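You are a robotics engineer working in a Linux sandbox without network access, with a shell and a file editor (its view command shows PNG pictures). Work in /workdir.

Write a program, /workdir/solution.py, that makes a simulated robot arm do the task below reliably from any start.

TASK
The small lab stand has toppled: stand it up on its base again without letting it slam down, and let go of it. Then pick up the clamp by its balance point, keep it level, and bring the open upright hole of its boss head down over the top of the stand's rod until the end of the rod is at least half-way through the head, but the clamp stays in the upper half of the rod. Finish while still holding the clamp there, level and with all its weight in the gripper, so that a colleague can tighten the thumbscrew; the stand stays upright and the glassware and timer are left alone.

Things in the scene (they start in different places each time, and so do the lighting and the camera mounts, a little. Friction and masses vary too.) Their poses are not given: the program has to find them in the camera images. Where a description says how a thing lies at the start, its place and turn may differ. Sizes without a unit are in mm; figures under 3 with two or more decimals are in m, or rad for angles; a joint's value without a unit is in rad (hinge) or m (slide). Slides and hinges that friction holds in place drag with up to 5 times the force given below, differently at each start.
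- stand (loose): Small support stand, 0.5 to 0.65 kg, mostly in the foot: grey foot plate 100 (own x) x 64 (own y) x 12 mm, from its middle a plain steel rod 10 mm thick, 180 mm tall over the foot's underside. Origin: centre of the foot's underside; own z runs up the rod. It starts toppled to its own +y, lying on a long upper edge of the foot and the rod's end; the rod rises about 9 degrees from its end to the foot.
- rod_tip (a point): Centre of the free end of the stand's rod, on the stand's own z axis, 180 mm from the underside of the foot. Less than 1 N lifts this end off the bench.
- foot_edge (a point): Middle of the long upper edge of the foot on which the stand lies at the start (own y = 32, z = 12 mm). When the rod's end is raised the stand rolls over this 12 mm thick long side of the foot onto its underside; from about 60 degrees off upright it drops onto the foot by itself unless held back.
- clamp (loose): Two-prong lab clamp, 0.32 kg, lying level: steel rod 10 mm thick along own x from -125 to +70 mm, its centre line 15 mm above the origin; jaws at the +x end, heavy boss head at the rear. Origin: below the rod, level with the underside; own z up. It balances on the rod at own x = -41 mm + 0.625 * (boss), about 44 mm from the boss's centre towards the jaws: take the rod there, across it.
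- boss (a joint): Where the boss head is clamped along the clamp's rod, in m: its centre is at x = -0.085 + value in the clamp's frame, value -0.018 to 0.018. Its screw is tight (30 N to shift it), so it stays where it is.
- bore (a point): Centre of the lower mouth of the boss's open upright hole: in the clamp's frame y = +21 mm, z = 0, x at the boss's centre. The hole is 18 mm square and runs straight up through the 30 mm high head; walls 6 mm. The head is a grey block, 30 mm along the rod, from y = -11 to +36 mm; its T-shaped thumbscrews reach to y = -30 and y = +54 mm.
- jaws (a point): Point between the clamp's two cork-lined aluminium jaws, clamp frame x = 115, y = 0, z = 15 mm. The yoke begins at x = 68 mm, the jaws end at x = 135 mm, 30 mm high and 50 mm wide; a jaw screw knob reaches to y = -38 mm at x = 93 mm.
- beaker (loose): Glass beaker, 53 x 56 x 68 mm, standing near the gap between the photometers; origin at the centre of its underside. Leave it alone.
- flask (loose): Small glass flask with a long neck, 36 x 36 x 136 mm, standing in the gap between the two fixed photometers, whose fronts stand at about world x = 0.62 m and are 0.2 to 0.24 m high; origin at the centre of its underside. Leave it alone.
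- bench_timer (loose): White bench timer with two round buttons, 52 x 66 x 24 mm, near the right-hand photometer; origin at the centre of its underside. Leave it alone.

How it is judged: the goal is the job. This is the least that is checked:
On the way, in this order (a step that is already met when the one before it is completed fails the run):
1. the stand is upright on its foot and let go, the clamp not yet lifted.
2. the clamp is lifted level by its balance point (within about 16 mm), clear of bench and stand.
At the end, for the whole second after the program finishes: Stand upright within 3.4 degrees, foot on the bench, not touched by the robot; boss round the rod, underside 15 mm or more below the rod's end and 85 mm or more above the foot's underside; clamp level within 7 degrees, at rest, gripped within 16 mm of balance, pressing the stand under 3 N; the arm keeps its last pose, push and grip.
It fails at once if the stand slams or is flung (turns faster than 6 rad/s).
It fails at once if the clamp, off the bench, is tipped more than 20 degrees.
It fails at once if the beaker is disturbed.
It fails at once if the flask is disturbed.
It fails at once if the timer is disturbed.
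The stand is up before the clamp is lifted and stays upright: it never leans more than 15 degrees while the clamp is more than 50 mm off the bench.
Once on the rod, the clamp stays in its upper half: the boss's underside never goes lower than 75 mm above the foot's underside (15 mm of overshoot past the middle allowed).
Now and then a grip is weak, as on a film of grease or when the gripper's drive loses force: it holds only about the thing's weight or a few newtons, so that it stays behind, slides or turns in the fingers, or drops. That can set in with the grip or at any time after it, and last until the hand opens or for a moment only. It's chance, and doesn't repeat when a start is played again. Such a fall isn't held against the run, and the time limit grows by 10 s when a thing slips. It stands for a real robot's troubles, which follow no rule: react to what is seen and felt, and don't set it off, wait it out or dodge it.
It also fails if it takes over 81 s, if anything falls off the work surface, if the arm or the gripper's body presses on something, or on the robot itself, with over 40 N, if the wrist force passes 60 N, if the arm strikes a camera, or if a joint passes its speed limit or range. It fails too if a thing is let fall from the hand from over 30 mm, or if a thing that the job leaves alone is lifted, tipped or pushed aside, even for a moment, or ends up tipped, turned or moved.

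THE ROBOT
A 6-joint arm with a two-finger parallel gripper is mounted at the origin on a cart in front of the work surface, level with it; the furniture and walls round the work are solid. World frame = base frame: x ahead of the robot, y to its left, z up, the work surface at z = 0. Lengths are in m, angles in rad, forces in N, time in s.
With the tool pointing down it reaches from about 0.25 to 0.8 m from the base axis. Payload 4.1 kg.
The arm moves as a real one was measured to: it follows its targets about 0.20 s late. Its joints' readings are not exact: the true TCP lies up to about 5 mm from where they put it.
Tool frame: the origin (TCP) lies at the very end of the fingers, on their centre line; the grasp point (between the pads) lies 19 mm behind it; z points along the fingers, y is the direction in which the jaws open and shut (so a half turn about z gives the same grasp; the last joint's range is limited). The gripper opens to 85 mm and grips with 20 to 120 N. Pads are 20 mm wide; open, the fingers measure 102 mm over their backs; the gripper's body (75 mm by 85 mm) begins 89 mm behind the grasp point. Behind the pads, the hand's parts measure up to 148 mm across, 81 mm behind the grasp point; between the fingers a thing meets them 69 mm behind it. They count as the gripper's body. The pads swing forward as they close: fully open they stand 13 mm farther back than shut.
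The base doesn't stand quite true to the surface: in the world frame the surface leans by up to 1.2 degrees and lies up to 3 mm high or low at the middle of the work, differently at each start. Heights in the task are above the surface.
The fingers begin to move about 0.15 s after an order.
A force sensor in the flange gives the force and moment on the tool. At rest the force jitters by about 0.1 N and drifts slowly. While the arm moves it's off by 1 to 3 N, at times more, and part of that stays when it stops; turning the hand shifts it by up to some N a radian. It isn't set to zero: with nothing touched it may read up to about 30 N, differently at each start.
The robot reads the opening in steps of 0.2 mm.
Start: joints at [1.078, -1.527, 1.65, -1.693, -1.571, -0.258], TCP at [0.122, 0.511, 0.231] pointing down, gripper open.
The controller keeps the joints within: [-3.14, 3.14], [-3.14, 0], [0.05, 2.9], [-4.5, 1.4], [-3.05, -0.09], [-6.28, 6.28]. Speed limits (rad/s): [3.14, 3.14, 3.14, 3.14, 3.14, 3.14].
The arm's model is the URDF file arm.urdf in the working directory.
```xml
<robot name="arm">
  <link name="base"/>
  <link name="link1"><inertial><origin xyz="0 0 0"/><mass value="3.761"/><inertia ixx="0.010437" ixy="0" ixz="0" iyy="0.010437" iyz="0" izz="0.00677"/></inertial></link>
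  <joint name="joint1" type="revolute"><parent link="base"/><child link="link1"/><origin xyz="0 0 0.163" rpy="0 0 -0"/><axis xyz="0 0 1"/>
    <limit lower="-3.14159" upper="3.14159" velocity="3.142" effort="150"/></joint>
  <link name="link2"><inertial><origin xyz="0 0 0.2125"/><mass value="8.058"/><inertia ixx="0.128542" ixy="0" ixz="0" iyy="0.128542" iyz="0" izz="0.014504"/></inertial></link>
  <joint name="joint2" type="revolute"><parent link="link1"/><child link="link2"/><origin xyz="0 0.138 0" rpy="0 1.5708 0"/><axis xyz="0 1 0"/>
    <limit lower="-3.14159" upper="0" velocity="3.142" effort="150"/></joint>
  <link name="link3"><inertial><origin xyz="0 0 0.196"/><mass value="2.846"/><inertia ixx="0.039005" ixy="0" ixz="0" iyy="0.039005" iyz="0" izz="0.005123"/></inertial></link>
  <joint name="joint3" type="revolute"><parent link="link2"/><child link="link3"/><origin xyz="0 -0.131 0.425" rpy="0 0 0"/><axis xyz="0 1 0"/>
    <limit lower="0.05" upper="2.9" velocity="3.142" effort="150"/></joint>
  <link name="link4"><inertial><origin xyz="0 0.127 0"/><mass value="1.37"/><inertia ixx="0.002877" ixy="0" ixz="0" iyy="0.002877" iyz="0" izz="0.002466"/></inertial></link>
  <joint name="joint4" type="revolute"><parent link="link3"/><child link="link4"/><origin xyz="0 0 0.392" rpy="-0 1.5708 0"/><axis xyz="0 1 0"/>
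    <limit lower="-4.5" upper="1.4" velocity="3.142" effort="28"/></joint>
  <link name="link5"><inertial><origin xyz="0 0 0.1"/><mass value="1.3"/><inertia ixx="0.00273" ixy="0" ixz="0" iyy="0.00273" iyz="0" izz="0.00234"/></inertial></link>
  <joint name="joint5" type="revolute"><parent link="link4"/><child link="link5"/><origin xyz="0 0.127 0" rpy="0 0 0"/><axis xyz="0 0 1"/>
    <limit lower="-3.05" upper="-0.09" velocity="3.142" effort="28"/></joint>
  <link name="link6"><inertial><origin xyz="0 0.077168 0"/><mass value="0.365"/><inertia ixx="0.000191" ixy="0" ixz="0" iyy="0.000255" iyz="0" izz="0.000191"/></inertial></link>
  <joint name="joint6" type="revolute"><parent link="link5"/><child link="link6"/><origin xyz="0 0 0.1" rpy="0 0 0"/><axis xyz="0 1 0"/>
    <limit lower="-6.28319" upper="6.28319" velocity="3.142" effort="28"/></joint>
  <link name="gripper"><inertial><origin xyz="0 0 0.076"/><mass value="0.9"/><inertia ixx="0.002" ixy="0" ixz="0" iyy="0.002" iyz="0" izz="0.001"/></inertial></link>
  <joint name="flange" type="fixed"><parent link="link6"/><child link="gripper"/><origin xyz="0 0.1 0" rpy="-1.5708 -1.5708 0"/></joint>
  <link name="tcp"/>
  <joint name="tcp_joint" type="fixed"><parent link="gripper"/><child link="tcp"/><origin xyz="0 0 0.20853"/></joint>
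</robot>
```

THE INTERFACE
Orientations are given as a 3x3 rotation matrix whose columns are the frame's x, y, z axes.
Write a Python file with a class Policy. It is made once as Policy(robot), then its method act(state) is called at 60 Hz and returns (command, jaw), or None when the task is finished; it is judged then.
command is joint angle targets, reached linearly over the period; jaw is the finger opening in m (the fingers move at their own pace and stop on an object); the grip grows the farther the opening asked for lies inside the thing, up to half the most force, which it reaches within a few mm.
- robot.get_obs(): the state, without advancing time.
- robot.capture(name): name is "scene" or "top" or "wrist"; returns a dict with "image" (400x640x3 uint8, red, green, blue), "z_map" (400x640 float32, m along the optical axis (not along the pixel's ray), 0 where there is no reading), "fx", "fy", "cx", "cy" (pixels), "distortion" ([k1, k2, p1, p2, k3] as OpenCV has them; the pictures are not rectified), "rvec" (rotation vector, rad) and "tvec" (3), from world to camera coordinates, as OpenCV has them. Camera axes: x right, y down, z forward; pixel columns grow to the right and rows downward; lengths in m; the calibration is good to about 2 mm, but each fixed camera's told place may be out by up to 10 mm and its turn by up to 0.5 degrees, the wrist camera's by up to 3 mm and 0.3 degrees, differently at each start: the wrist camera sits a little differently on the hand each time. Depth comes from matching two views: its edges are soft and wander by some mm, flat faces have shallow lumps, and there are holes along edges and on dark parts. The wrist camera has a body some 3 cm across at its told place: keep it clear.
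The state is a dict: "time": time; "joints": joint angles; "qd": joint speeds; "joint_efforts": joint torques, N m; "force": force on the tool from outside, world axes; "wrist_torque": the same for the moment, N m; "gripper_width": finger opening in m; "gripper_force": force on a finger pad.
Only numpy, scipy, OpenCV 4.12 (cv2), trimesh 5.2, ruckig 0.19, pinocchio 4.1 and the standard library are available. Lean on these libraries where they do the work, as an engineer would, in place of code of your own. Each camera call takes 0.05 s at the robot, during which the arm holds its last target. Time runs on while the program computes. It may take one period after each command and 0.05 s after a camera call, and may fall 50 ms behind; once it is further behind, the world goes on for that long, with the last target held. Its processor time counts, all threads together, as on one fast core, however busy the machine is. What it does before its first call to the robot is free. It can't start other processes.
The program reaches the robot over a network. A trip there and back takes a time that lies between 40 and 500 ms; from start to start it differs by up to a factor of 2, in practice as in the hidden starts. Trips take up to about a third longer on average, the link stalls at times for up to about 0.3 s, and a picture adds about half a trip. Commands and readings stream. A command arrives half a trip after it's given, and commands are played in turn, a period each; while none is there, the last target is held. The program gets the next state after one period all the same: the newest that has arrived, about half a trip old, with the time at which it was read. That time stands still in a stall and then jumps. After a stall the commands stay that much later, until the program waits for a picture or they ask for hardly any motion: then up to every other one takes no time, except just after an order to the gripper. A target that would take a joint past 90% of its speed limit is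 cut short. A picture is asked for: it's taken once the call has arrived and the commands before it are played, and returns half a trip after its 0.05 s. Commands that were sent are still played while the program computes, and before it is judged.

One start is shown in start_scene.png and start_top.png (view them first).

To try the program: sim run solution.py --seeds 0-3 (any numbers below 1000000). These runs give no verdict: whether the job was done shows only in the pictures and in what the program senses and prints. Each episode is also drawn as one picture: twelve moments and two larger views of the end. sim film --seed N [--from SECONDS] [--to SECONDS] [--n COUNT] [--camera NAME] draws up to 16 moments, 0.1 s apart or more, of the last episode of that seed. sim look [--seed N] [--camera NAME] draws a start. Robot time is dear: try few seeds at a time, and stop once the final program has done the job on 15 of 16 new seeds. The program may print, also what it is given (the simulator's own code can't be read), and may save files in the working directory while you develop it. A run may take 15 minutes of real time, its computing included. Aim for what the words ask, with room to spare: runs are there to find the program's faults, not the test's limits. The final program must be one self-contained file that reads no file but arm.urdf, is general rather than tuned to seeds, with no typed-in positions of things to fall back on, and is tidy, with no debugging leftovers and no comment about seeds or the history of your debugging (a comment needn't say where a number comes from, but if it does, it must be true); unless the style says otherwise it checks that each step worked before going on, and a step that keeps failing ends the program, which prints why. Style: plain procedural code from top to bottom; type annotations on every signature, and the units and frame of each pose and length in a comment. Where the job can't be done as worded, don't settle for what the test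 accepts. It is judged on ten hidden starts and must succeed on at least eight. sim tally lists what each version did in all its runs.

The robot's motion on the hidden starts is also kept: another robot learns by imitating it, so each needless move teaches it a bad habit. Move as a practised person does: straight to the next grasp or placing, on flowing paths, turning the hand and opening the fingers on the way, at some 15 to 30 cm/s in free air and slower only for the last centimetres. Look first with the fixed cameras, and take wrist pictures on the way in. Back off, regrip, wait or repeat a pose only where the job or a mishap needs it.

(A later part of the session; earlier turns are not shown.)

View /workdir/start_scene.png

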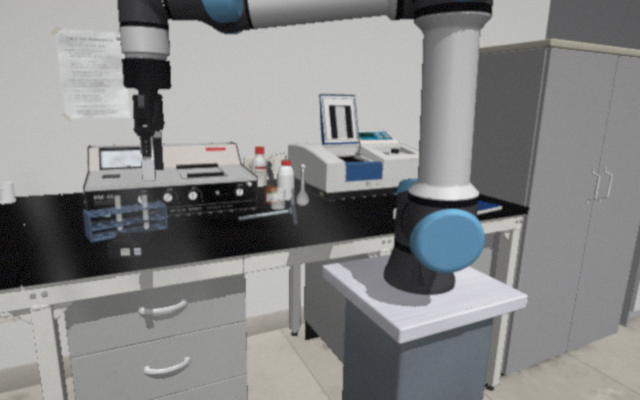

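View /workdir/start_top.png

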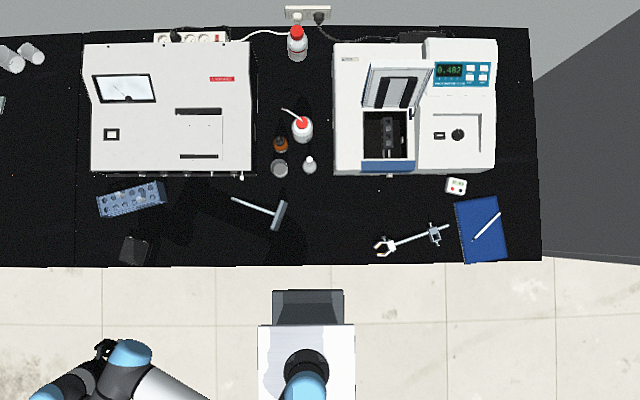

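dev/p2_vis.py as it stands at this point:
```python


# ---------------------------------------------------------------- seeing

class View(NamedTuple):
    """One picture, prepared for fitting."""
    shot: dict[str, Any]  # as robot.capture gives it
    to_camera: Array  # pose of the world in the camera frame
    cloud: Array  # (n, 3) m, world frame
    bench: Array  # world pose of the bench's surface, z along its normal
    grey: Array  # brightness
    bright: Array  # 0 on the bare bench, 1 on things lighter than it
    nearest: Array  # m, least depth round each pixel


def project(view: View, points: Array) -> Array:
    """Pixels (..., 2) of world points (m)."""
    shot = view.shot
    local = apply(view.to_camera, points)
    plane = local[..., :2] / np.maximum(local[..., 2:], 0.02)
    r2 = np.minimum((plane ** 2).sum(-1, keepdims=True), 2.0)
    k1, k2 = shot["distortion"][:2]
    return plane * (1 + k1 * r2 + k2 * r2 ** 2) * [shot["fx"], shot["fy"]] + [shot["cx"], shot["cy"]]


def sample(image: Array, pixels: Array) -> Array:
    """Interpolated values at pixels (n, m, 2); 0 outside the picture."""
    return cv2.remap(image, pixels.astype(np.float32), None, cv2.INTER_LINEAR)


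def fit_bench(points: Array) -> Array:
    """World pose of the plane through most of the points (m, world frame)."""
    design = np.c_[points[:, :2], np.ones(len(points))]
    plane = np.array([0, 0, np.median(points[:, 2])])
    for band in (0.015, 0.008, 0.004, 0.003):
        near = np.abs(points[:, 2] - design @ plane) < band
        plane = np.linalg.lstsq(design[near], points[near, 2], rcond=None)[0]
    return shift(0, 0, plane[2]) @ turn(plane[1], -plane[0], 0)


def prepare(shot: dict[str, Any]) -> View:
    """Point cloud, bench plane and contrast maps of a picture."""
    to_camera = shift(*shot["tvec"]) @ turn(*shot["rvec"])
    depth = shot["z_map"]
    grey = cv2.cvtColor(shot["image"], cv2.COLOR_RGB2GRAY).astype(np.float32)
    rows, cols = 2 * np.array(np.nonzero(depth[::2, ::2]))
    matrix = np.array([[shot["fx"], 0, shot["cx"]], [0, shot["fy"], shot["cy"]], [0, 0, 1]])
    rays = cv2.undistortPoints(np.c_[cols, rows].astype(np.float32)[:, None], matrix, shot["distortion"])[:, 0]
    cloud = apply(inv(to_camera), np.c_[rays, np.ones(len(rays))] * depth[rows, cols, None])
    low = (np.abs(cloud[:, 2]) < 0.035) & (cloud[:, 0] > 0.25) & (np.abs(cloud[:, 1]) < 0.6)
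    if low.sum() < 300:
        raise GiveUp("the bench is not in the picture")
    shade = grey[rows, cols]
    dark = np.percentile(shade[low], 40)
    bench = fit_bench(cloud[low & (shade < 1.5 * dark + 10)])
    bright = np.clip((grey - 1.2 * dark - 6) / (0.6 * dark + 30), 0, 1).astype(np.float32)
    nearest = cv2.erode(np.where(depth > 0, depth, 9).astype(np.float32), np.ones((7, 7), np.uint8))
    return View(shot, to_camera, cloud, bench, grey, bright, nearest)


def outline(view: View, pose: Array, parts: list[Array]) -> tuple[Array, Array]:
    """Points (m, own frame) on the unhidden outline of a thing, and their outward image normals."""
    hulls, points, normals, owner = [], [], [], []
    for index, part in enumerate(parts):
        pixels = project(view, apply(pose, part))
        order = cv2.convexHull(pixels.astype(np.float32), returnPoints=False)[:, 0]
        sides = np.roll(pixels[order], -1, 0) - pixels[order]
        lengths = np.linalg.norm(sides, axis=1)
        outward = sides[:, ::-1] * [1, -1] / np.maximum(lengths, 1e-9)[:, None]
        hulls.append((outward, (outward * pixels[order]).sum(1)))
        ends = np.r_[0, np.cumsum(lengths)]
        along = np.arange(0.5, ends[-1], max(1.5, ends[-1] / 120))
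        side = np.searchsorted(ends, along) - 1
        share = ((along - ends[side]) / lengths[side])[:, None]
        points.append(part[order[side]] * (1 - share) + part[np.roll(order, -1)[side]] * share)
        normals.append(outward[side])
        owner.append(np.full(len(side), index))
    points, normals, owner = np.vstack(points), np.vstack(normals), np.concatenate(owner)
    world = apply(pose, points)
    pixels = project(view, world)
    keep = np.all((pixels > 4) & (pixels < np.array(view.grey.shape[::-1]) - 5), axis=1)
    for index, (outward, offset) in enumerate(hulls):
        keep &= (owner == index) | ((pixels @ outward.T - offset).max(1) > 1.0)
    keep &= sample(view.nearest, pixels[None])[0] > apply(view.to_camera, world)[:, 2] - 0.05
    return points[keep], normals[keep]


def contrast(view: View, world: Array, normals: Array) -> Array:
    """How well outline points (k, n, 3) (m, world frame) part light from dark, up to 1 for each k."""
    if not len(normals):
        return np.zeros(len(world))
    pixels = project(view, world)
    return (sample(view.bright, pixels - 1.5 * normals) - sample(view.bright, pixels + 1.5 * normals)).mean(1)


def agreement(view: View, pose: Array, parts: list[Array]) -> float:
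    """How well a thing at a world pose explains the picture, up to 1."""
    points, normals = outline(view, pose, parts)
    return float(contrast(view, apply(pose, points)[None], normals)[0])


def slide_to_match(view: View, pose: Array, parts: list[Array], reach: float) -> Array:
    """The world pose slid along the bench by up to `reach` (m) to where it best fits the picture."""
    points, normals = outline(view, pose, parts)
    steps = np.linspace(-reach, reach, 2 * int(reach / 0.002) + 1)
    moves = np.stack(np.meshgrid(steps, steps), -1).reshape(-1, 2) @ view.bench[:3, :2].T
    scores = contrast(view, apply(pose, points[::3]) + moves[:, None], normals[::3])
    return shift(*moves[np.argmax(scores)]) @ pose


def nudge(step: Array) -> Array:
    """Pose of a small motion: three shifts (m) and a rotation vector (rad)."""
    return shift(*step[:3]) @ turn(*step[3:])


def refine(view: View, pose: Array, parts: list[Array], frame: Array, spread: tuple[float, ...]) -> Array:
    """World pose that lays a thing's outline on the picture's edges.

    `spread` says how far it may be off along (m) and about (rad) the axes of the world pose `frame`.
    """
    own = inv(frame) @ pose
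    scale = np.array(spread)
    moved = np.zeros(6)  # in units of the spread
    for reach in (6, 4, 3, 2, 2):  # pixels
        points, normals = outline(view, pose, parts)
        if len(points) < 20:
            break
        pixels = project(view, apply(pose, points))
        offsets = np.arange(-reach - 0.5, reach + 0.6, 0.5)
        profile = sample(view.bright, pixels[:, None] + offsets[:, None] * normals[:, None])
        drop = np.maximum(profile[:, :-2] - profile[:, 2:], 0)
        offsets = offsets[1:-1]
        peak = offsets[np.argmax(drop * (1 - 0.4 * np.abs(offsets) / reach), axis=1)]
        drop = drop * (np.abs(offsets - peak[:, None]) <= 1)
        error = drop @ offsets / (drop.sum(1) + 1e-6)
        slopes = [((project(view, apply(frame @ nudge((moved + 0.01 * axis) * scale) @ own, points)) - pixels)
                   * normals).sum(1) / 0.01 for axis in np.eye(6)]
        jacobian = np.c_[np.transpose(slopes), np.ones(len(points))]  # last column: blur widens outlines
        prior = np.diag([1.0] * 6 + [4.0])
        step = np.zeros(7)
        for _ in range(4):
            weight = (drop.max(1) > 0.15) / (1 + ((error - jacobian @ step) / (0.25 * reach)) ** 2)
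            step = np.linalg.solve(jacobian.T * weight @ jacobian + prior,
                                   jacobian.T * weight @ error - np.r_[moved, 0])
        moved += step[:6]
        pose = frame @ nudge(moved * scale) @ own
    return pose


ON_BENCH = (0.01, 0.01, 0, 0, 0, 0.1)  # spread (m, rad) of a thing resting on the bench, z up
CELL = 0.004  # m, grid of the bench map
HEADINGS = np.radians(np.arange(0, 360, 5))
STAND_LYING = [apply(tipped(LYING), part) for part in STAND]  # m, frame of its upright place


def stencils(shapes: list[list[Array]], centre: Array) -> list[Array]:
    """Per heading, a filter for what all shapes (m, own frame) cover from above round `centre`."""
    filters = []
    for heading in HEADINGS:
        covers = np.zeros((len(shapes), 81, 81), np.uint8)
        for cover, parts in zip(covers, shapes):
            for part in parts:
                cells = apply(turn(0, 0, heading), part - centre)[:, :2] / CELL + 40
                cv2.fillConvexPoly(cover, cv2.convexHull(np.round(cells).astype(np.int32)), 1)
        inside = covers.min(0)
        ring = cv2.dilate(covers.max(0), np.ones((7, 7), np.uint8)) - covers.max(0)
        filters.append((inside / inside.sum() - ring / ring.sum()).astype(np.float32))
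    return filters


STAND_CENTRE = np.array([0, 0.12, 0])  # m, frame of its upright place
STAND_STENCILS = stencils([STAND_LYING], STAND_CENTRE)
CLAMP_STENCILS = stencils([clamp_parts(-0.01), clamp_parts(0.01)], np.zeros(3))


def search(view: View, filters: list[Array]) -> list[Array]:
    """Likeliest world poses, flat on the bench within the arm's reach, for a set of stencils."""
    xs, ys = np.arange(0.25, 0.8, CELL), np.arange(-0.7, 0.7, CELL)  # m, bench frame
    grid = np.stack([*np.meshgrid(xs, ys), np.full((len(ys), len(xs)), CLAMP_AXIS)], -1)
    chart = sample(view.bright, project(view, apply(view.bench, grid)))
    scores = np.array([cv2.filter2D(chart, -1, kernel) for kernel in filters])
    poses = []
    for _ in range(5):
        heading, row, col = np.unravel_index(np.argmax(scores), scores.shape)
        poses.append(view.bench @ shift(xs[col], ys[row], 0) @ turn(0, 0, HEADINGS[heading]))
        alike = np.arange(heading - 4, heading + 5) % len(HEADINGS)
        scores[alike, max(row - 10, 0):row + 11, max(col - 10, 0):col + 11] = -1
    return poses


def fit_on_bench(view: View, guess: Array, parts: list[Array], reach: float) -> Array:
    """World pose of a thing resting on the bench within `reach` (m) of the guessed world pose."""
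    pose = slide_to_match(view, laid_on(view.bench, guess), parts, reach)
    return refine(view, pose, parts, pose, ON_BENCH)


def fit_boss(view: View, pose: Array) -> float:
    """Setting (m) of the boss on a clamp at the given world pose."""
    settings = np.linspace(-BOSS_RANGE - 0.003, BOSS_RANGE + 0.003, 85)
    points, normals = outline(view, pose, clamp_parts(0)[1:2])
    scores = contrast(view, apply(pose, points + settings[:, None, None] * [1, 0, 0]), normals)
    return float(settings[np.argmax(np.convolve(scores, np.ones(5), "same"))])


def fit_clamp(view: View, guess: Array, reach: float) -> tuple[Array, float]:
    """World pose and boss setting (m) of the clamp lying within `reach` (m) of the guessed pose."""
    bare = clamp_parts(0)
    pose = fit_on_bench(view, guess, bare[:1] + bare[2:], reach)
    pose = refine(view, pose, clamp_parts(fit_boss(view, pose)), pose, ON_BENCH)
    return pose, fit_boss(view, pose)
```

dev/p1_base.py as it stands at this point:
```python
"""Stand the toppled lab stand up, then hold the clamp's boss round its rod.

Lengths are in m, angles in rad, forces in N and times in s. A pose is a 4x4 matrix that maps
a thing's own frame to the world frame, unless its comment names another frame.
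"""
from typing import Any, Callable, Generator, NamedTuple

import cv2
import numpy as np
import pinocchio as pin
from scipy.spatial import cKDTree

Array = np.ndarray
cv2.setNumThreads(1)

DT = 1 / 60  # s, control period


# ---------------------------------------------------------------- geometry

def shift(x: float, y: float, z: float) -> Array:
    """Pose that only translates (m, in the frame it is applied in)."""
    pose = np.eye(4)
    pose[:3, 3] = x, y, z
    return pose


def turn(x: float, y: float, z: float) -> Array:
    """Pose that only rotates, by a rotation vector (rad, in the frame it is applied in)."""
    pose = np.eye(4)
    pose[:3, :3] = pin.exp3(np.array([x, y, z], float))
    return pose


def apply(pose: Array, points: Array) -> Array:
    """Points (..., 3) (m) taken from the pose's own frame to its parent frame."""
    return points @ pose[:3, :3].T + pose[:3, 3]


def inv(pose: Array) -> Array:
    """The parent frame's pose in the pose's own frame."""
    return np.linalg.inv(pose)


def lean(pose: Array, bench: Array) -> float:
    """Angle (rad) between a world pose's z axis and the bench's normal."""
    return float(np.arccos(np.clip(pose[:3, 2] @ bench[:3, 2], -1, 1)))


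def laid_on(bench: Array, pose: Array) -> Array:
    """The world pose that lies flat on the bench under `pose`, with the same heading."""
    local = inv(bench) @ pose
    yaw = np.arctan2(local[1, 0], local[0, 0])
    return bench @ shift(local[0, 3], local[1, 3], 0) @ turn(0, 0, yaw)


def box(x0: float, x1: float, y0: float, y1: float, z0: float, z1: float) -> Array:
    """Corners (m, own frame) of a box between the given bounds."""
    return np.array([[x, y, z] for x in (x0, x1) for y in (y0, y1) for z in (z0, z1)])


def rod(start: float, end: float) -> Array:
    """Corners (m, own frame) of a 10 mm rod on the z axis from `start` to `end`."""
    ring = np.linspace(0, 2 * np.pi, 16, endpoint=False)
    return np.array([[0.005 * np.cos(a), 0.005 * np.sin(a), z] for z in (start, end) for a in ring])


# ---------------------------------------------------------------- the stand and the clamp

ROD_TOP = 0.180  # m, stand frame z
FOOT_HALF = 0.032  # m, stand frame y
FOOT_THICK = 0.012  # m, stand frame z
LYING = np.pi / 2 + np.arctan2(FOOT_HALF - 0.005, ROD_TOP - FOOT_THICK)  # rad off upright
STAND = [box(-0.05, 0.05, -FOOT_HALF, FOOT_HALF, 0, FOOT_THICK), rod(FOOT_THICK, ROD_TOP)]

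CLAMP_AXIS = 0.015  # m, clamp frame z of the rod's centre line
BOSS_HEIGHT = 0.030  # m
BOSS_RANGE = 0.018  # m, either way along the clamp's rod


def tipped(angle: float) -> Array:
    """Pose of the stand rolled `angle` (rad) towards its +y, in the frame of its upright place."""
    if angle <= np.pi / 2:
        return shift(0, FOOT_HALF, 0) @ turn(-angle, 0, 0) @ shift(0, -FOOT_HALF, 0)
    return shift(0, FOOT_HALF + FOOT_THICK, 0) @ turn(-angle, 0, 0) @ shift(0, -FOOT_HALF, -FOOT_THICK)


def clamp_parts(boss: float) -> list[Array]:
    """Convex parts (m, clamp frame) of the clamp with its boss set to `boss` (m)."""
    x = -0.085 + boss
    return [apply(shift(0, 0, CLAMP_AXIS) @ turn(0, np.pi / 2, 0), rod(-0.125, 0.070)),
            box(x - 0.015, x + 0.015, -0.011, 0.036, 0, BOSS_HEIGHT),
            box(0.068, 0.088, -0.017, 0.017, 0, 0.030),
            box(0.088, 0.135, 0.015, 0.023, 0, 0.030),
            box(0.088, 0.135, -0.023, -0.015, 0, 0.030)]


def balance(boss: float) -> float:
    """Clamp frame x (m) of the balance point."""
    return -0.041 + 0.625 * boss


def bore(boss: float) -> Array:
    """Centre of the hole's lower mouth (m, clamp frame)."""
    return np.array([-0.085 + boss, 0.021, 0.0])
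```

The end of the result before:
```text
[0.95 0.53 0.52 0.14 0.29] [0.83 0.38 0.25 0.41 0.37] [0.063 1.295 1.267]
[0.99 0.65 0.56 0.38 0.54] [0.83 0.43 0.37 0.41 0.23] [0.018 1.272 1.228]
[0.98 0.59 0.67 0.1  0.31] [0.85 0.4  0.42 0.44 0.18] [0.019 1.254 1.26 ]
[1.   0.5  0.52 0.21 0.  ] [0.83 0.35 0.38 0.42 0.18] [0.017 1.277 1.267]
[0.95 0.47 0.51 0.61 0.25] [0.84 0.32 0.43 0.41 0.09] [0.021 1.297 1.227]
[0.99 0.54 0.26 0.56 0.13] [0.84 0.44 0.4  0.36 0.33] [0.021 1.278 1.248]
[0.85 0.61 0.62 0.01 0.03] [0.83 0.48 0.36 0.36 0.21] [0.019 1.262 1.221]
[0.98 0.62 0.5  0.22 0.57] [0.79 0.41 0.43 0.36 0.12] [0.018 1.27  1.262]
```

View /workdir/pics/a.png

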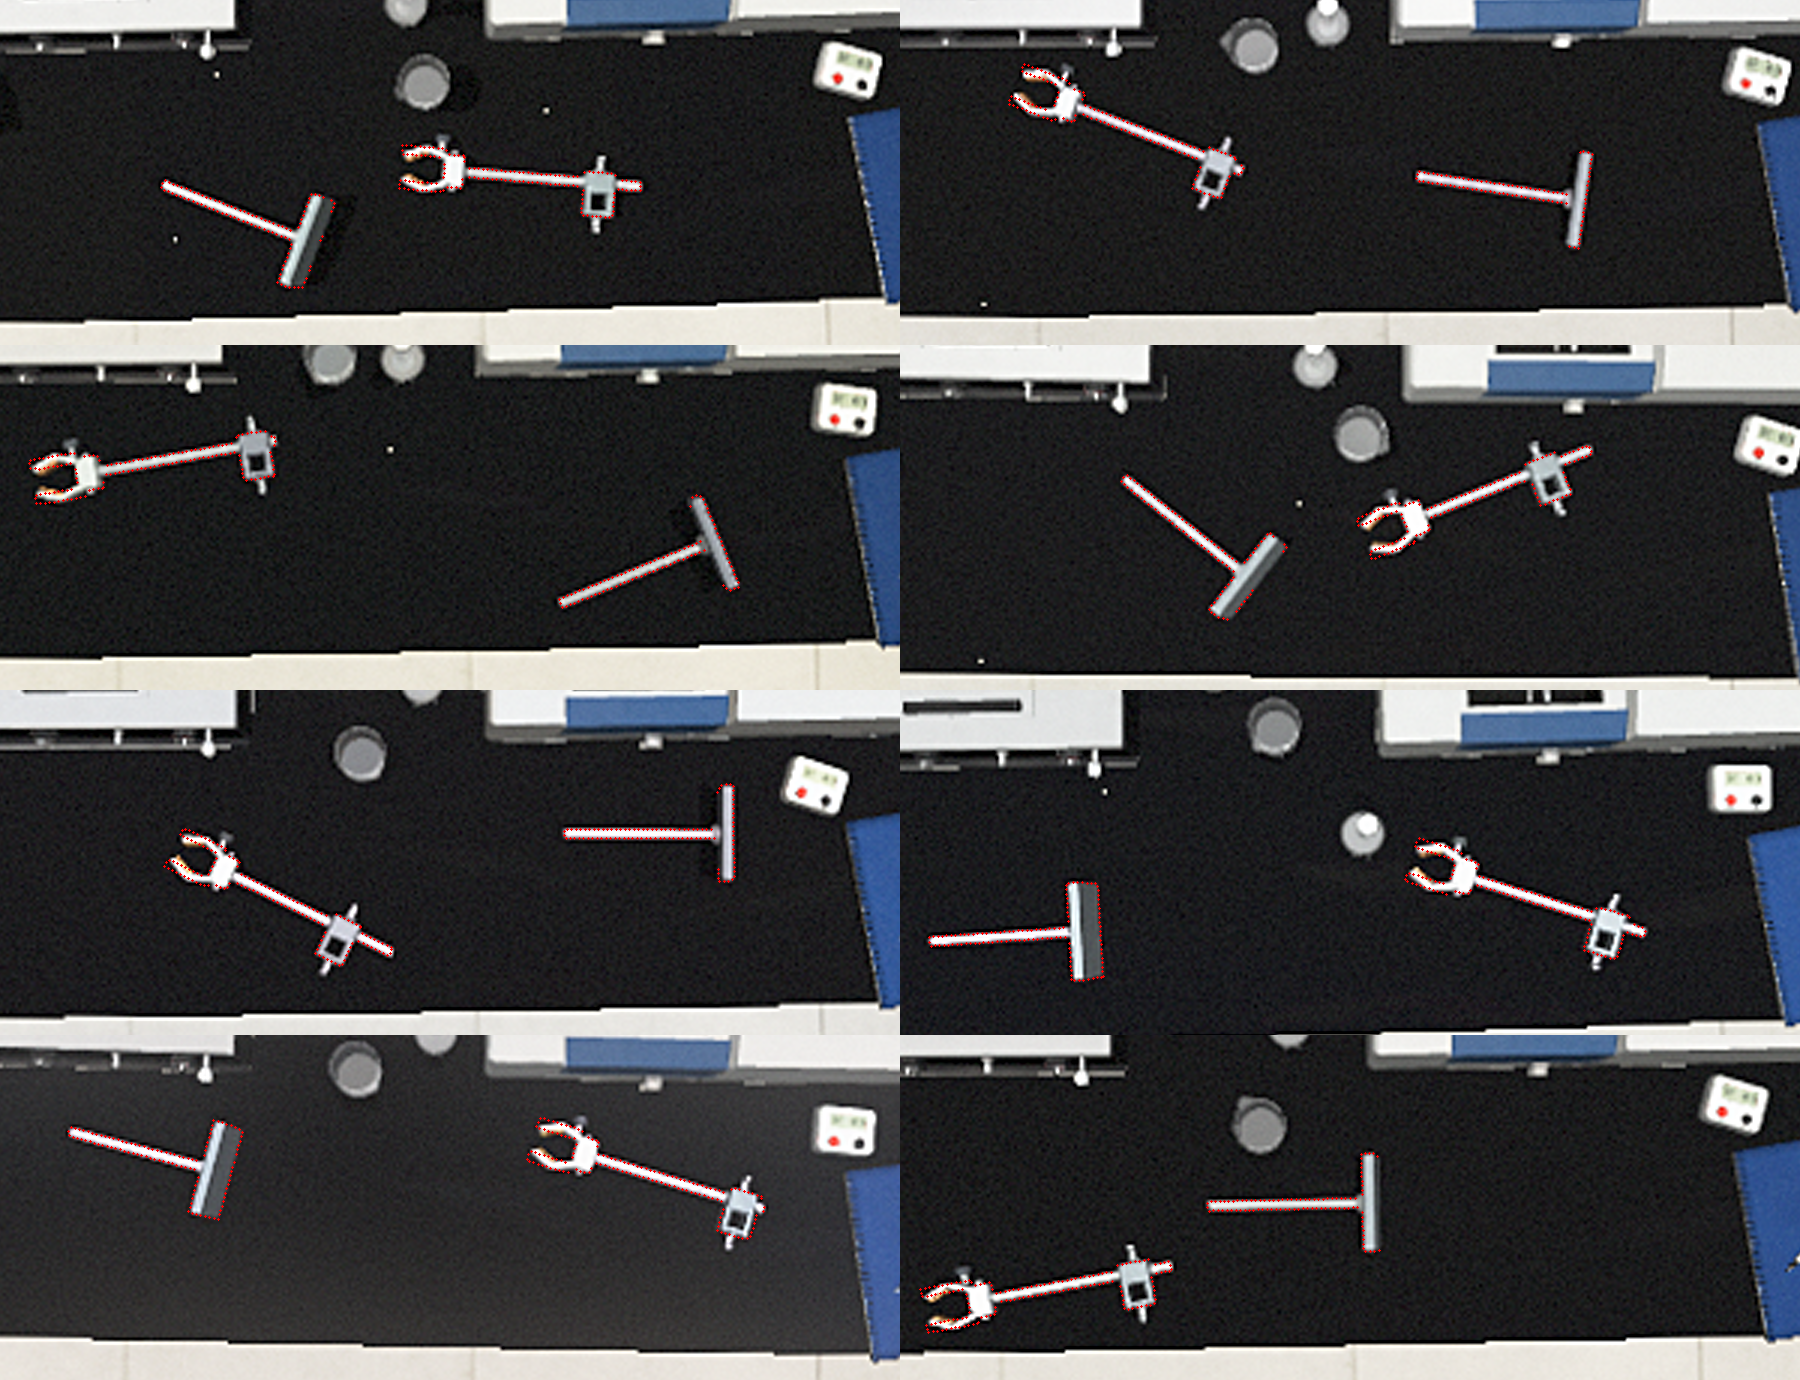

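```bash
cd /workdir; python - <<'E'
s=open('dev/p2_vis.py').read()
a=s.index('def stencils');b=s.index('def fit_on_bench')
s=s[:a]+'''def stencils(shapes: list[list[Array]], centre: Array) -> Array:
    """Per heading, the spectrum of a filter for what all shapes (m, own frame) cover round `centre`."""
    filters = []
    for heading in HEADINGS:
        covers = np.zeros((len(shapes), *MAP_SHAPE), np.uint8)
        for cover, parts in zip(covers, shapes):
            for part in parts:
                cells = apply(turn(0, 0, heading), part - centre)[:, :2] / CELL + 50
                cv2.fillConvexPoly(cover, cv2.convexHull(np.round(cells).astype(np.int32)), 1)
        inside = covers.min(0)
        ring = cv2.dilate(covers.max(0), np.ones((7, 7), np.uint8)) - covers.max(0)
        filters.append(np.roll(inside / inside.sum() - ring / ring.sum(), (-50, -50), (0, 1)))
    return np.conj(fft.rfft2(np.array(filters, np.float32)))


STAND_CENTRE = np.array([0, 0.12, 0])  # m, frame of its upright place
STAND_STENCILS = stencils([STAND_LYING], STAND_CENTRE)
CLAMP_STENCILS = stencils([clamp_parts(-0.01), clamp_parts(0.01)], np.zeros(3))


def search(view: View, filters: Array) -> list[Array]:
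    """Likeliest world poses, flat on the bench within the arm's reach, for a set of stencils."""
    xs = 0.22 + CELL * np.arange(MAP_SHAPE[1])  # m, bench frame
    ys = CELL * (np.arange(MAP_SHAPE[0]) - MAP_SHAPE[0] / 2)
    grid = np.stack([*np.meshgrid(xs, ys), np.full(MAP_SHAPE, CLAMP_AXIS)], -1)
    chart = sample(view.bright, project(view, apply(view.bench, grid)))
    scores = fft.irfft2(fft.rfft2(chart) * filters, MAP_SHAPE)
    poses = []
    for _ in range(4):
        heading, row, col = np.unravel_index(np.argmax(scores), scores.shape)
        poses.append(view.bench @ shift(xs[col], ys[row], 0) @ turn(0, 0, HEADINGS[heading]))
        alike = np.arange(heading - 4, heading + 5) % len(HEADINGS)
        scores[alike, max(row - 10, 0):row + 11, max(col - 10, 0):col + 11] = -1
    return poses


'''+s[b:]
s=s.replace('HEADINGS = np','MAP_SHAPE = (320, 144)  # cells along y and x\nHEADINGS = np')
s=s.replace('''    grey: Array  # brightness
''','').replace('''    cloud: Array  # (n, 3) m, world frame
''','''    cloud: Array  # (n, 3) m, world frame
    light: Array  # (n,) whether each point of the cloud is lighter than the bench
''').replace('View(shot, to_camera, cloud, bench, grey, bright, nearest)','View(shot, to_camera, cloud, bright[rows, cols] > 0.5, bench, bright, nearest)').replace('view.grey.shape','view.bright.shape')
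open('dev/p2_vis.py','w').write(s)
s=open('dev/p1_base.py').read()
s=s.replace('from scipy.spatial','from scipy import fft\nfrom scipy.spatial').replace('from typing','from dataclasses import dataclass\nfrom typing').replace('''control period
''','''control period


class GiveUp(Exception):
    """The job cannot go on; the message says why."""
''')
open('dev/p1_base.py','w').write(s)
E
cat > dev/p3_plan.py <<'E'


# ---------------------------------------------------------------- the arm and its room

MODEL = pin.buildModelFromUrdf("arm.urdf")
DATA = MODEL.createData()
TCP = MODEL.getFrameId("tcp")
DOWN = turn(np.pi, 0, 0)  # tool pointing down, its x along the parent's x
OPEN = 0.044  # m, finger opening round a rod

# Balls (x, y, z, radius; m, tool frame) that cover the half-open hand, its camera and the wrist.
HAND = np.array([[0, side * y, z, r] for side in (-1, 1) for y, z, r in
                 [(0.026, -0.012, 0.011), (0.028, -0.032, 0.014), (0.038, -0.057, 0.021),
                  (0.046, -0.085, 0.026), (0.028, -0.112, 0.034)]]
                + [[0.078, 0.022, -0.189, 0.032], [0, 0, -0.140, 0.050], [0, 0, -0.180, 0.050],
                   [0, 0, -0.225, 0.045], [0, 0, -0.270, 0.050], [0, 0, -0.310, 0.062]])


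def tool_pose(joints: Array) -> Array:
    """World pose of the TCP."""
    pin.framesForwardKinematics(MODEL, DATA, joints)
    return DATA.oMf[TCP].homogeneous


def solve_joints(pose: Array, joints: Array) -> Array | None:
    """Joint angles near `joints` for a world pose of the TCP; None if it is out of range."""
    for _ in range(40):
        error = pin.log6(inv(tool_pose(joints)) @ pose).vector
        if np.abs(error).max() < 1e-5:
            inside = (joints > MODEL.lowerPositionLimit + 0.05) & (joints < MODEL.upperPositionLimit - 0.05)
            return joints if inside.all() else None
        jacobian = pin.computeFrameJacobian(MODEL, DATA, joints, TCP)
        step = np.linalg.solve(jacobian.T @ jacobian + 1e-6 * np.eye(6), jacobian.T @ error)
        joints = joints + step / max(1.0, np.abs(step).max() / 0.4)
    return None


def filled(parts: list[Array]) -> Array:
    """Points (m, own frame) some 10 mm apart throughout the parts' bounding boxes."""
    grids = [np.meshgrid(*[np.linspace(low, high, int((high - low) / 0.012) + 2)
                           for low, high in zip(part.min(0), part.max(0))]) for part in parts]
    return np.vstack([np.stack(grid, -1).reshape(-1, 3) for grid in grids])


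def solid(pose: Array, parts: list[Array]) -> cKDTree:
    """A thing at a world pose, as an obstacle."""
    return cKDTree(apply(pose, filled(parts)))


def as_balls(pose: Array, parts: list[Array]) -> Array:
    """Small balls (x, y, z, radius; m) that cover a thing, in the frame its pose is given in."""
    points = apply(pose, filled(parts))[::3]
    return np.c_[points, np.full(len(points), 0.004)]


def gaps(poses: list[Array], balls: Array, obstacles: list[cKDTree]) -> Array:
    """Per world pose, the least gap (m, up to 0.05) between balls (m, own frame) and obstacles."""
    centres = np.array([apply(pose, balls[:, :3]) for pose in poses])
    reach = 0.05 + balls[:, 3].max()
    distance = np.min([tree.query(centres, distance_upper_bound=reach)[0] for tree in obstacles], axis=0)
    return np.minimum((distance - balls[:, 3]).min(1), 0.05)


def arm_gap(pose: Array, obstacles: list[cKDTree]) -> float:
    """Least gap (m) from hand and wrist to obstacles and to the arm itself, at a world TCP pose."""
    azimuth = np.arctan2(pose[1, 3], pose[0, 3])
    yaw = np.arctan2(pose[1, 0], pose[0, 0])
    spin = (azimuth - yaw + np.pi) % (2 * np.pi) - np.pi
    joints = solve_joints(pose, np.array([azimuth - 0.3, -1.5, 2.0, -2.1, -1.57, spin - 0.3]))
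    if joints is None:
        return -1.0
    shoulder, elbow, wrist1, wrist2 = (DATA.oMi[i].translation.copy() for i in (2, 3, 4, 5))
    hand = np.c_[apply(pose, HAND[:, :3]), HAND[:, 3]]
    wrist = np.array([[*wrist1, 0.055], [*wrist2, 0.055]])
    outer = np.vstack([hand, wrist])
    upper_arm = np.linspace(shoulder, apply(DATA.oMi[2].homogeneous, np.array([0, 0, 0.425])), 14)
    trunk = cKDTree(np.vstack([upper_arm, np.linspace([0, 0, 0], [0, 0, 0.17], 6)]))
    forearm = cKDTree(np.linspace(elbow, wrist1, 14))
    return min(gaps([np.eye(4)], outer, obstacles)[0],
               (trunk.query(outer[:, :3])[0] - outer[:, 3]).min() - 0.065,
               (forearm.query(hand[:-3, :3])[0] - hand[:-3, 3]).min() - 0.045)


@dataclass
class Scene:
    """What is known of the bench; all in the world frame (m)."""
    bench: Array  # pose of the surface
    free: cKDTree  # x, y of bare bench
    clutter: cKDTree  # everything on the bench but the stand and the clamp
    stand: Array  # pose of the stand, or of its upright place while it lies
    clamp: Array  # pose of the clamp
    boss: float  # setting of the boss


def survey(view: View) -> Scene:
    """Find the toppled stand, the clamp and everything else in a picture from above."""
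    stands = [fit_on_bench(view, guess @ shift(*-STAND_CENTRE), STAND_LYING, 0.012)
              for guess in search(view, STAND_STENCILS)]
    stand = max(stands, key=lambda pose: agreement(view, pose, STAND_LYING))
    clamps = [fit_clamp(view, guess, 0.012) for guess in search(view, CLAMP_STENCILS)]
    clamp, boss = max(clamps, key=lambda fit: agreement(view, fit[0], clamp_parts(fit[1])))
    if agreement(view, stand, STAND_LYING) < 0.6 or agreement(view, clamp, clamp_parts(boss)) < 0.55:
        raise GiveUp("the stand or the clamp is not to be seen")

    points = apply(inv(view.bench), view.cloud)
    near = (points[:, 0] > 0.3) & (points[:, 0] < 0.85) & (np.abs(points[:, 1]) < 0.75) & (points[:, 2] < 0.5)
    known = np.vstack([apply(stand @ tipped(LYING), filled(STAND)), apply(clamp, filled(clamp_parts(boss)))])
    other = cKDTree(known[:, :2]).query(view.cloud[:, :2], distance_upper_bound=0.02)[0] > 0.02
    raised = points[:, 2] > np.where(view.light, 0.006, 0.016)
    cells = np.round(points[near & other & raised] / 0.01).astype(int)
    heights = np.zeros((90, 160), int)  # 10 mm cells, bench frame
    np.maximum.at(heights, (cells[:, 0], cells[:, 1] + 80), cells[:, 2] + 1)
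    columns = (np.argwhere(np.arange(52) < heights[..., None]) - [0, 80, 0]) * 0.01
    free = view.cloud[near & (points[:, 2] > -0.01) & ~(other & raised), :2]
    return Scene(view.bench, cKDTree(free), cKDTree(apply(view.bench, columns)), stand, clamp, boss)


def realign(scene: Scene, old: Array, new: Array) -> None:
    """Move the whole scene by the offset between two sightings (world poses) of one thing."""
    offset = new[:3, 3] - old[:3, 3]
    scene.bench, scene.stand, scene.clamp = (shift(*offset) @ p for p in (scene.bench, scene.stand, scene.clamp))
    scene.free = cKDTree(scene.free.data + offset[:2])
    scene.clutter = cKDTree(scene.clutter.data + offset)


# ---------------------------------------------------------------- paths

Path = Callable[[float], Array]  # time (s) -> world pose of the TCP
Leg = tuple[Array, float, float]  # goal (world TCP pose), duration (s), overlap with the leg before (s)

SPEED = 0.20  # m/s, mean over a leg in free air
TURN_RATE = 0.9  # rad/s, likewise


def ease(share: float) -> float:
    """Minimum-jerk progress from 0 to 1."""
    s = min(max(share, 0.0), 1.0)
    return s ** 3 * (10 - 15 * s + 6 * s * s)


def coordinates(pose: Array) -> Array:
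    """x, y, z (m) and roll, pitch, yaw (rad, off pointing down) of a world TCP pose."""
    return np.r_[pose[:3, 3], pin.rpy.matrixToRpy((pose @ DOWN)[:3, :3])]


def difference(start: Array, goal: Array) -> Array:
    """Change of coordinates between world TCP poses, yawing the way that turns the wrist least."""
    change = coordinates(goal) - coordinates(start)
    swing = np.arctan2(goal[1, 3], goal[0, 3]) - np.arctan2(start[1, 3], start[0, 3])
    change[5] = (change[5] - swing + np.pi) % (2 * np.pi) - np.pi + swing
    return change


def leg_time(start: Array, goal: Array) -> float:
    """Time (s) for a leg in free air between world TCP poses."""
    change = difference(start, goal)
    return max(0.3 + np.linalg.norm(change[:3]) / SPEED, 0.3 + np.linalg.norm(change[3:5]) / TURN_RATE,
               0.3 + abs(change[5]) / (1.3 * TURN_RATE))


def route(start: Array, legs: list[Leg]) -> tuple[Path, float]:
    """Path and duration (s) from a world TCP pose along legs that flow into each other."""
    origin, pieces, clock, end = coordinates(start), [], 0.0, 0.0
    for goal, duration, overlap in legs:
        clock = max(clock - overlap, 0.0)
        pieces.append((difference(start, goal), clock, duration))
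        start, clock = goal, clock + duration
        end = max(end, clock)

    def path(time: float) -> Array:
        now = origin + sum(change * ease((time - begin) / span) for change, begin, span in pieces)
        pose = shift(*now[:3])
        pose[:3, :3] = pin.rpy.rpyToMatrix(now[3:])
        return pose @ DOWN
    return path, end


def plan_travel(start: Array, goal: Array, balls: Array, obstacles: list[cKDTree]) -> list[Leg]:
    """Quickest arc between world TCP poses that keeps the balls (m, tool frame) clear."""
    options = []
    for extra in (0, 0.04, 0.08, 0.12, 0.17, 0.23):  # m above the higher end
        top = max(start[2, 3], goal[2, 3]) + extra
        above_start, above_goal = (shift(0, 0, top - pose[2, 3]) @ pose for pose in (start, goal))
        rise, cross, fall = leg_time(start, above_start), leg_time(above_start, above_goal), leg_time(above_goal, goal)
        for early, late in [(a, b) for a in (0.9, 0.6, 0.3) for b in (0.9, 0.6, 0.3)]:
            legs = [(above_start, rise, 0.0), (above_goal, cross, early * min(rise, cross)),
                    (goal, fall, late * min(fall, cross))]
            options.append((route(start, legs)[1] + 4 * extra, legs))
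    ends = gaps([start, goal], balls, obstacles)
    best, best_spare = None, -np.inf
    for _, legs in sorted(options, key=lambda option: option[0]):
        path, duration = route(start, legs)
        poses = [path(time) for time in np.linspace(0, duration, 32)]
        away = np.array([[np.linalg.norm(pose[:3, 3] - end[:3, 3]) for end in (start, goal)] for pose in poses])
        wanted = np.minimum((ends - 0.004 + 0.15 * away).min(1), 0.03)
        spare = (gaps(poses, balls, obstacles) - wanted).min()
        if spare >= 0:
            return legs
        if spare > best_spare:
            best, best_spare = legs, spare
    if best_spare < -0.015:
        raise GiveUp("there is no clear way for the hand")
    return best


# ---------------------------------------------------------------- choosing grasps and places

GRIP_HEIGHT = 0.085  # m, stand frame z where its rod is taken
FINGER_ROOM = 0.0045  # m, between the finger ends and the bench
STAND_OFF = 0.07  # m, along the fingers, from where a grasp is looked at
HOVER = 0.003  # m, of the foot over the bench before it is set down
OVER_ROD = ROD_TOP + 0.022  # m, of the boss's underside over the bench on its way to the rod
ON_ROD = ROD_TOP - 0.040  # m, of the boss's underside over the bench at the end


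def stand_grasp(slant: float) -> Array:
    """TCP pose in the stand frame; the hand leans `slant` (rad) towards the lying rod's end."""
    crossing = apply(tipped(LYING), np.array([0, 0, GRIP_HEIGHT]))
    depth = (crossing[2] - FINGER_ROOM - 0.011 * np.sin(slant)) / np.cos(slant)
    pose = shift(*crossing) @ turn(-slant, 0, 0) @ turn(0, 0, -np.pi / 2) @ DOWN @ shift(0, 0, depth)
    return inv(tipped(LYING)) @ pose


def clamp_grasp(boss: float) -> Array:
    """TCP pose in the clamp frame: across the balance point, the camera over the boss."""
    return shift(balance(boss), 0, FINGER_ROOM) @ turn(0, 0, np.pi) @ DOWN


def rising(place: Array, change: Array, share: float) -> Array:
    """World pose of the stand a share of the way up from lying at its upright place.

    On the way the place moves by `change`: x, y (m) and yaw (rad) in its own frame.
    """
    x, y, yaw = change * ease((share - 0.1) / 0.8)
    return place @ shift(x, y, HOVER * ease(share / 0.25)) @ turn(0, 0, yaw) @ tipped(LYING * (1 - share))


def plan_raise(scene: Scene) -> tuple[Array, Array]:
    """Grasp (TCP pose, stand frame) and change of place (see `rising`) nearest to a plain roll."""
    obstacles = [scene.clutter, solid(scene.clamp, clamp_parts(scene.boss))]
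    picking = [scene.clamp @ clamp_grasp(scene.boss) @ shift(0, 0, -up) for up in (0, STAND_OFF)]
    lifting = [scene.clamp @ shift(0, 0, up) for up in (0, 0.08, 0.16)]
    stand_balls, clamp_balls = as_balls(np.eye(4), STAND), as_balls(np.eye(4), clamp_parts(scene.boss))
    corners = box(-0.06, 0.06, -0.042, 0.042, 0, 0)[::2]  # m, stand frame, a margin round the foot
    slants = {}
    for slant in np.radians([48, 40, 56, 32, 24, 16]):
        grasp = scene.stand @ tipped(LYING) @ stand_grasp(slant)
        slants[slant] = min(arm_gap(grasp @ shift(0, 0, -back), obstacles) for back in (0, STAND_OFF))

    steps = np.arange(-0.06, 0.061, 0.02)
    options = [(np.hypot(x, y) + 0.06 * abs(yaw) + 0.08 * abs(slant - np.radians(48))
                + 4 * max(0.025 - gap, 0), slant, (x, y, yaw))
               for slant, gap in slants.items() if gap > 0.005
               for x in steps for y in steps for yaw in np.radians([0, -20, 20, -40, 40])]
    best, best_cost, foot_gaps = None, np.inf, {}
    for cost, slant, change in sorted(options):
        if cost >= best_cost:
            break
        poses = [rising(scene.stand, np.array(change), share) for share in (0.3, 0.5, 0.65, 0.8, 1)]
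        if change not in foot_gaps:
            upright = [solid(poses[-1], STAND)]
            supported = scene.free.query(apply(poses[-1], corners)[:, :2])[0].max() < 0.012
            foot_gaps[change] = min(gaps(poses[2:], stand_balls, obstacles).min(), gaps(picking, HAND, upright).min(),
                                    gaps(lifting, clamp_balls, upright).min()) if supported else -1.0
        gap = foot_gaps[change]
        if gap < 0.005 or cost + 4 * max(0.025 - gap, 0) >= best_cost:
            continue
        hands = [pose @ stand_grasp(slant) for pose in poses]
        gap = min(gap, *(arm_gap(hand, obstacles) for hand in hands + [hands[-1] @ shift(0, 0, -0.04)]))
        cost += 4 * max(0.025 - gap, 0)
        if gap > 0.005 and cost < best_cost:
            best, best_cost = (stand_grasp(slant), np.array(change)), cost
    if best is None:
        raise GiveUp("there is no room to raise the stand")
    return best


def on_rod(stand: Array, heading: Array, boss: float, height: float) -> Array:
    """World pose of the level clamp, headed as a world pose, its bore `height` (m) up the stand's rod."""
    pose = laid_on(stand, heading)
    pose[:3, 3] = apply(stand, np.array([0, 0, height]))
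    return pose @ shift(*-bore(boss))


def plan_threading(scene: Scene, held: Array, start: Array) -> Array:
    """World TCP pose, on the way to the rod, from where the wrist camera sees the whole stand.

    `held` is the clamp's pose in the tool frame and `start` the world pose of the TCP.
    """
    clamp_balls = as_balls(held, clamp_parts(scene.boss))
    best, best_cost = None, np.inf
    for yaw in np.radians([0, -15, 15, -30, 30, -45, 45, -60, 60, -90, 90, -120, 120, -150, 150, 180]):
        if 0.1 * abs(yaw) >= best_cost:
            break
        over, final = (on_rod(scene.stand, start @ held @ turn(0, 0, yaw), scene.boss, height) @ inv(held)
                       for height in (OVER_ROD, ON_ROD))
        looks = [over @ shift(-0.085 * np.cos(a), -0.085 * np.sin(a), 0) for a in np.radians([-90, -45, 0, 45, 100])]
        look = min(looks, key=lambda pose: np.linalg.norm(pose[:3, 3] - start[:3, 3])
                   + 8 * (0.03 - min(gaps([pose], np.vstack([HAND, clamp_balls]), [scene.clutter])[0], 0.03)))
        gap = min(gaps([look, over, final], clamp_balls, [scene.clutter]).min(),
                  arm_gap(look, [scene.clutter]), arm_gap(final, [scene.clutter]))
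        cost = 0.1 * abs(yaw) + 8 * max(0.03 - gap, 0)
        if gap > 0.005 and cost < best_cost:
            best, best_cost = look, cost
    if best is None:
        raise GiveUp("there is no room for the clamp at the stand")
    return best
E
cat > dev/p4_act.py <<'E'


# ---------------------------------------------------------------- moving

Steps = Generator[tuple[Array, float], None, Any]  # yields one command per period


@dataclass
class Rig:
    """The robot, its newest state and its last orders."""
    robot: Any
    state: dict[str, Any]
    joints: Array  # rad, last target
    jaw: float  # m, last opening asked for


def follow(rig: Rig, path: Path, duration: float, stop: Callable[[], bool] | None = None) -> Steps:
    """Play a path for `duration` (s); returns whether `stop` cut it short."""
    for tick in range(1, int(np.ceil(duration / DT)) + 1):
        joints = solve_joints(path(tick * DT), rig.joints)
        if joints is None:
            raise GiveUp("the path leaves the arm's range")
        rig.joints = joints
        yield rig.joints, rig.jaw
        if stop is not None and stop():
            return True
    return False


def move(rig: Rig, legs: list[Leg], stop: Callable[[], bool] | None = None) -> Steps:
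    """Move along legs from the last target; returns whether `stop` cut it short."""
    return (yield from follow(rig, *route(tool_pose(rig.joints), legs), stop))


def hold(rig: Rig, duration: float) -> Steps:
    """Keep the last orders for `duration` (s); returns the mean force (N, world axes)."""
    forces = []
    for _ in range(round(duration / DT)):
        yield rig.joints, rig.jaw
        forces.append(rig.state["force"])
    return np.mean(forces, axis=0)


def holds_rod(rig: Rig) -> bool:
    """Whether the fingers are shut on something as thick as a rod."""
    return 0.005 < rig.state["gripper_width"] < 0.016


def grip(rig: Rig) -> Steps:
    """Shut the fingers until they stand still; returns whether a rod is between them."""
    rig.jaw = 0.0
    yield from hold(rig, 0.3)
    for _ in range(30):
        width = rig.state["gripper_width"]
        yield from hold(rig, 0.07)
        if width < 0.02 and abs(rig.state["gripper_width"] - width) < 0.0003:
            break
    return holds_rod(rig)


def release(rig: Rig) -> Steps:
    """Open the fingers until they are clear of a rod."""
    rig.jaw = OPEN
    for _ in range(90):
        yield rig.joints, rig.jaw
        if rig.state["gripper_width"] > 0.024:
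            return
    raise GiveUp("the fingers do not open")


def look(rig: Rig, camera: str) -> View:
    """Take a picture."""
    return prepare(rig.robot.capture(camera))


# ---------------------------------------------------------------- the job

def job(rig: Rig) -> Steps:
    scene = survey(look(rig, "top"))
    grasp, change = plan_raise(scene)
    print('plan',change, np.degrees(lean(scene.stand@tipped(LYING)@grasp@DOWN,scene.bench)), rig.state['time'])
    obstacles = [scene.clutter, solid(scene.clamp, clamp_parts(scene.boss)), solid(scene.stand @ tipped(LYING), STAND)]
    rig.jaw = OPEN
    yield from move(rig, plan_travel(tool_pose(rig.joints), scene.stand @ tipped(LYING) @ grasp @ shift(0, 0, -STAND_OFF), HAND, obstacles))
    view = look(rig, "wrist")
    place = fit_on_bench(view, scene.stand, STAND_LYING, 0.03)
    note(rig,'stand',place,agreement(view, place, STAND_LYING),(inv(scene.stand)@place)[:3,3]*1e3)
    realign(scene, scene.stand, place)
    goal = place @ tipped(LYING) @ grasp
    yield from move(rig, [(goal @ shift(0, 0, -0.025), 0.7, 0), (goal, 0.8, 0.45)])
    yield from hold(rig, 0.1)
    ok = yield from grip(rig)
    note(rig,'gripped',None,ok)
    yield from follow(rig, lambda t: rising(place, change, ease(t / 3.2)) @ grasp, 3.2)
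    yield from hold(rig, 0.3)
    view = look(rig, "wrist")
    scene.stand = shift(0,0,-HOVER)@rising(place, change, 1)
    note(rig,'raised',rising(place, change, 1))
    base = yield from hold(rig, 0.1)
    start = tool_pose(rig.joints)
    hit = yield from follow(rig, lambda t: shift(0, 0, -0.004 * t) @ start, 2.0, lambda: rig.state["force"][2] - base[2] > 3)
    note(rig,'down',None,hit,(tool_pose(rig.state['joints'])-start)[2,3])
    yield from hold(rig, 0.3)
    yield from release(rig)
    view = look(rig, "wrist")
    stand = fit_on_bench(view, scene.stand, STAND, 0.015)
    note(rig,'upright',stand,agreement(view, stand, STAND),(inv(scene.stand)@stand)[:3,3]*1e3)
    scene.stand = stand
    out = tool_pose(rig.joints) @ shift(0, 0, -0.05)
    obstacles = [scene.clutter, solid(scene.clamp, clamp_parts(scene.boss)), solid(scene.stand, STAND)]
    legs = plan_travel(out, scene.clamp @ clamp_grasp(scene.boss) @ shift(0, 0, -STAND_OFF), HAND, obstacles)
    yield from move(rig, [(out, 0.6, 0), (*legs[0][:2], 0.3), *legs[1:]])
    view = look(rig, "wrist")
    clamp, boss = fit_clamp(view, scene.clamp, 0.025)
    note(rig,'clamp',clamp,boss,agreement(view, clamp, clamp_parts(boss)),(inv(scene.clamp)@clamp)[:3,3]*1e3,scene.boss)
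    scene.clamp, scene.boss = clamp, boss
    goal = clamp @ clamp_grasp(boss)
    yield from move(rig, [(goal @ shift(0, 0, -0.025), 0.7, 0), (goal, 0.8, 0.45)])
    yield from hold(rig, 0.1)
    ok = yield from grip(rig)
    view = look(rig, "wrist")
    clamp, boss = fit_clamp(view, scene.clamp, 0.008)
    note(rig,'gripped2',clamp,boss,ok,agreement(view, clamp, clamp_parts(boss)),(inv(scene.clamp)@clamp)[:3,3]*1e3)
    held = inv(tool_pose(rig.state["joints"])) @ clamp
    scene.boss = boss
    start = tool_pose(rig.joints)
    goal = plan_threading(scene, held, start)
    yield from move(rig, plan_travel(start, goal, np.vstack([HAND, as_balls(held, clamp_parts(boss))]), [scene.clutter, solid(scene.stand, STAND)]))
    view = look(rig, "wrist")
    stand = fit_on_bench(view, scene.stand, STAND, 0.015)
    note(rig,'rod',stand,agreement(view, stand, STAND),(inv(scene.stand)@stand)[:3,3]*1e3)
    over, entry, final = (on_rod(stand, goal @ held, boss, h) @ inv(held) for h in (OVER_ROD, ROD_TOP+.008, ON_ROD))
    yield from move(rig, [(over, 0.9, 0), (entry, 0.6, 0.4)])
    view = look(rig, "wrist")
    note(rig,'entry',None)
    base = yield from hold(rig, 0.1)
    hit = yield from move(rig, [(final, 2.0, 0)], lambda: rig.state["force"][2] - base[2] > 5)
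    f = yield from hold(rig, 0.5)
    view = look(rig, "wrist")
    note(rig,'end',None,hit,f-base)


class Policy:
    """Plays the job, one command per call."""

    def __init__(self, robot: Any) -> None:
        state = robot.get_obs()
        self.rig = Rig(robot, state, np.array(state["joints"]), float(state["gripper_width"]))
        self.steps = job(self.rig)

    def act(self, state: dict[str, Any]) -> tuple[Array, float] | None:
        self.rig.state = state
        try:
            return next(self.steps, None)
        except GiveUp as reason:
            print(f"Stopped: {reason}.")
            return None
E
cat > dev/rec.py <<'E'


import pickle, os, time as _time
LOG={'states':[],'shots':[],'notes':[]}
def note(rig,name,pose=None,*a):
    LOG['notes'].append((name,len(LOG['shots'])-1,rig.state['time'],pose,a))
    print(f"{rig.state['time']:.2f} {name}",*[np.round(x,3) if not isinstance(x,(bool,str)) else x for x in a])
class _Proxy:
    def __init__(s,r): s.r=r
    def get_obs(s): return s.r.get_obs()
    def capture(s,n):
        c=s.r.capture(n); LOG['shots'].append((n,c,s.r.get_obs())); return c
_P=Policy
class Policy(_P):
    def __init__(s,robot): super().__init__(_Proxy(robot))
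    def act(s,state):
        try: r=super().act(state)
        except Exception:
            import traceback; traceback.print_exc(); print(traceback.format_exc()); r=None
        if r is None:
            n=f'data/run{_time.time_ns()//1000%10**10}.pkl'; pickle.dump(LOG,open(n,'wb')); print('saved',n)
        else: LOG['states'].append((state,r))
        return r
E
cat > dev/build.sh <<'E'
cat dev/p1_base.py dev/p2_vis.py dev/p3_plan.py dev/p4_act.py dev/rec.py > dev/trial.py
E
sh dev/build.sh
cat > dev/t2.py <<'E'
import pickle,time,glob
exec(open('dev/trial.py').read())
np.set_printoptions(precision=3,suppress=True)
for f in sorted(glob.glob('data/start*.pkl')):
    d=pickle.load(open(f,'rb'))
    t=time.process_time();scene=survey(prepare(d['top']));t1=time.process_time()
    g,ch=plan_raise(scene);t2=time.process_time()
    obstacles = [scene.clutter, solid(scene.clamp, clamp_parts(scene.boss)), solid(scene.stand @ tipped(LYING), STAND)]
    q=d['obs']['joints']
    legs=plan_travel(tool_pose(q), scene.stand @ tipped(LYING) @ g @ shift(0, 0, -STAND_OFF), HAND, obstacles);t3=time.process_time()
    p,T=route(tool_pose(q),legs);Q=[q]
    for tt in np.arange(0,T,DT): Q.append(solve_joints(p(tt),Q[-1]))
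    place=scene.stand
    for tt in np.arange(0,3.2,DT): Q.append(solve_joints(rising(place,ch,ease(tt/3.2))@g,Q[-1]))
    v=np.abs(np.diff(Q,axis=0))*60;v=np.delete(v,len(np.arange(0,T,DT)),0)
    scene.stand=rising(place,ch,1);st=scene.clamp@clamp_grasp(scene.boss);t4=time.process_time()
    lk=plan_threading(scene,inv(clamp_grasp(scene.boss)),st)
    l2=plan_travel(st,lk,np.vstack([HAND, as_balls(inv(clamp_grasp(scene.boss)), clamp_parts(scene.boss))]),[scene.clutter, solid(scene.stand, STAND)]);t5=time.process_time()
    print(f[5:],place[:2,3],ch,round(np.degrees(lean(place@tipped(LYING)@g@DOWN,scene.bench))),round(T,1),v.max(0),difference(st,lk)[[0,1,5]],round(route(st,l2)[1],1),np.array([t1-t,t2-t1,t3-t2,t5-t4]))
E
python dev/t2.py
```

```text
start0.pkl [0.421 0.062] [0.    0.    0.349] 48 3.3 [0.929 0.738 0.942 1.173 1.022 1.896] [ 0.032  0.247 -0.   ] 1.7 [0.404 0.071 0.016 0.024]
start1.pkl [ 0.46  -0.345] [0. 0. 0.] 32 4.4 [0.888 0.586 0.686 1.097 0.801 0.787] [-0.006 -0.356 -0.   ] 2.2 [0.788 0.093 0.017 0.049]
start2.pkl [ 0.469 -0.372] [0. 0. 0.] 48 4.4 [1.299 1.053 1.123 1.591 0.558 0.628] [-0.087 -0.439  0.   ] 2.7 [0.596 0.097 0.015 0.052]
start3.pkl [0.434 0.03 ] [0. 0. 0.] 40 3.5 [0.905 0.703 0.919 0.964 1.028 1.754] [-0.039  0.302  0.   ] 2.4 [0.535 0.048 0.021 0.091]
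start4.pkl [ 0.532 -0.4  ] [0.   0.04 0.  ] 48 4.7 [0.868 0.697 0.732 1.08  0.837 0.724] [ 0.091 -0.332  0.524] 2.2 [0.435 0.114 0.017 0.053]
start5.pkl [0.462 0.176] [0. 0. 0.] 24 2.9 [0.754 0.476 0.558 0.882 0.999 1.708] [0.109 0.465 0.   ] 3.2 [0.561 0.092 0.019 0.203]
start6.pkl [0.522 0.141] [0. 0. 0.] 24 3.1 [0.692 0.583 0.803 0.847 1.042 1.661] [ 0.109  0.484 -0.   ] 2.9 [0.632 0.092 0.018 0.028]
start7.pkl [ 0.503 -0.143] [0. 0. 0.] 24 3.6 [0.695 0.568 0.522 1.041 0.811 0.949] [ 0.074 -0.209 -0.   ] 1.6 [0.643 0.072 0.024 0.037]
```

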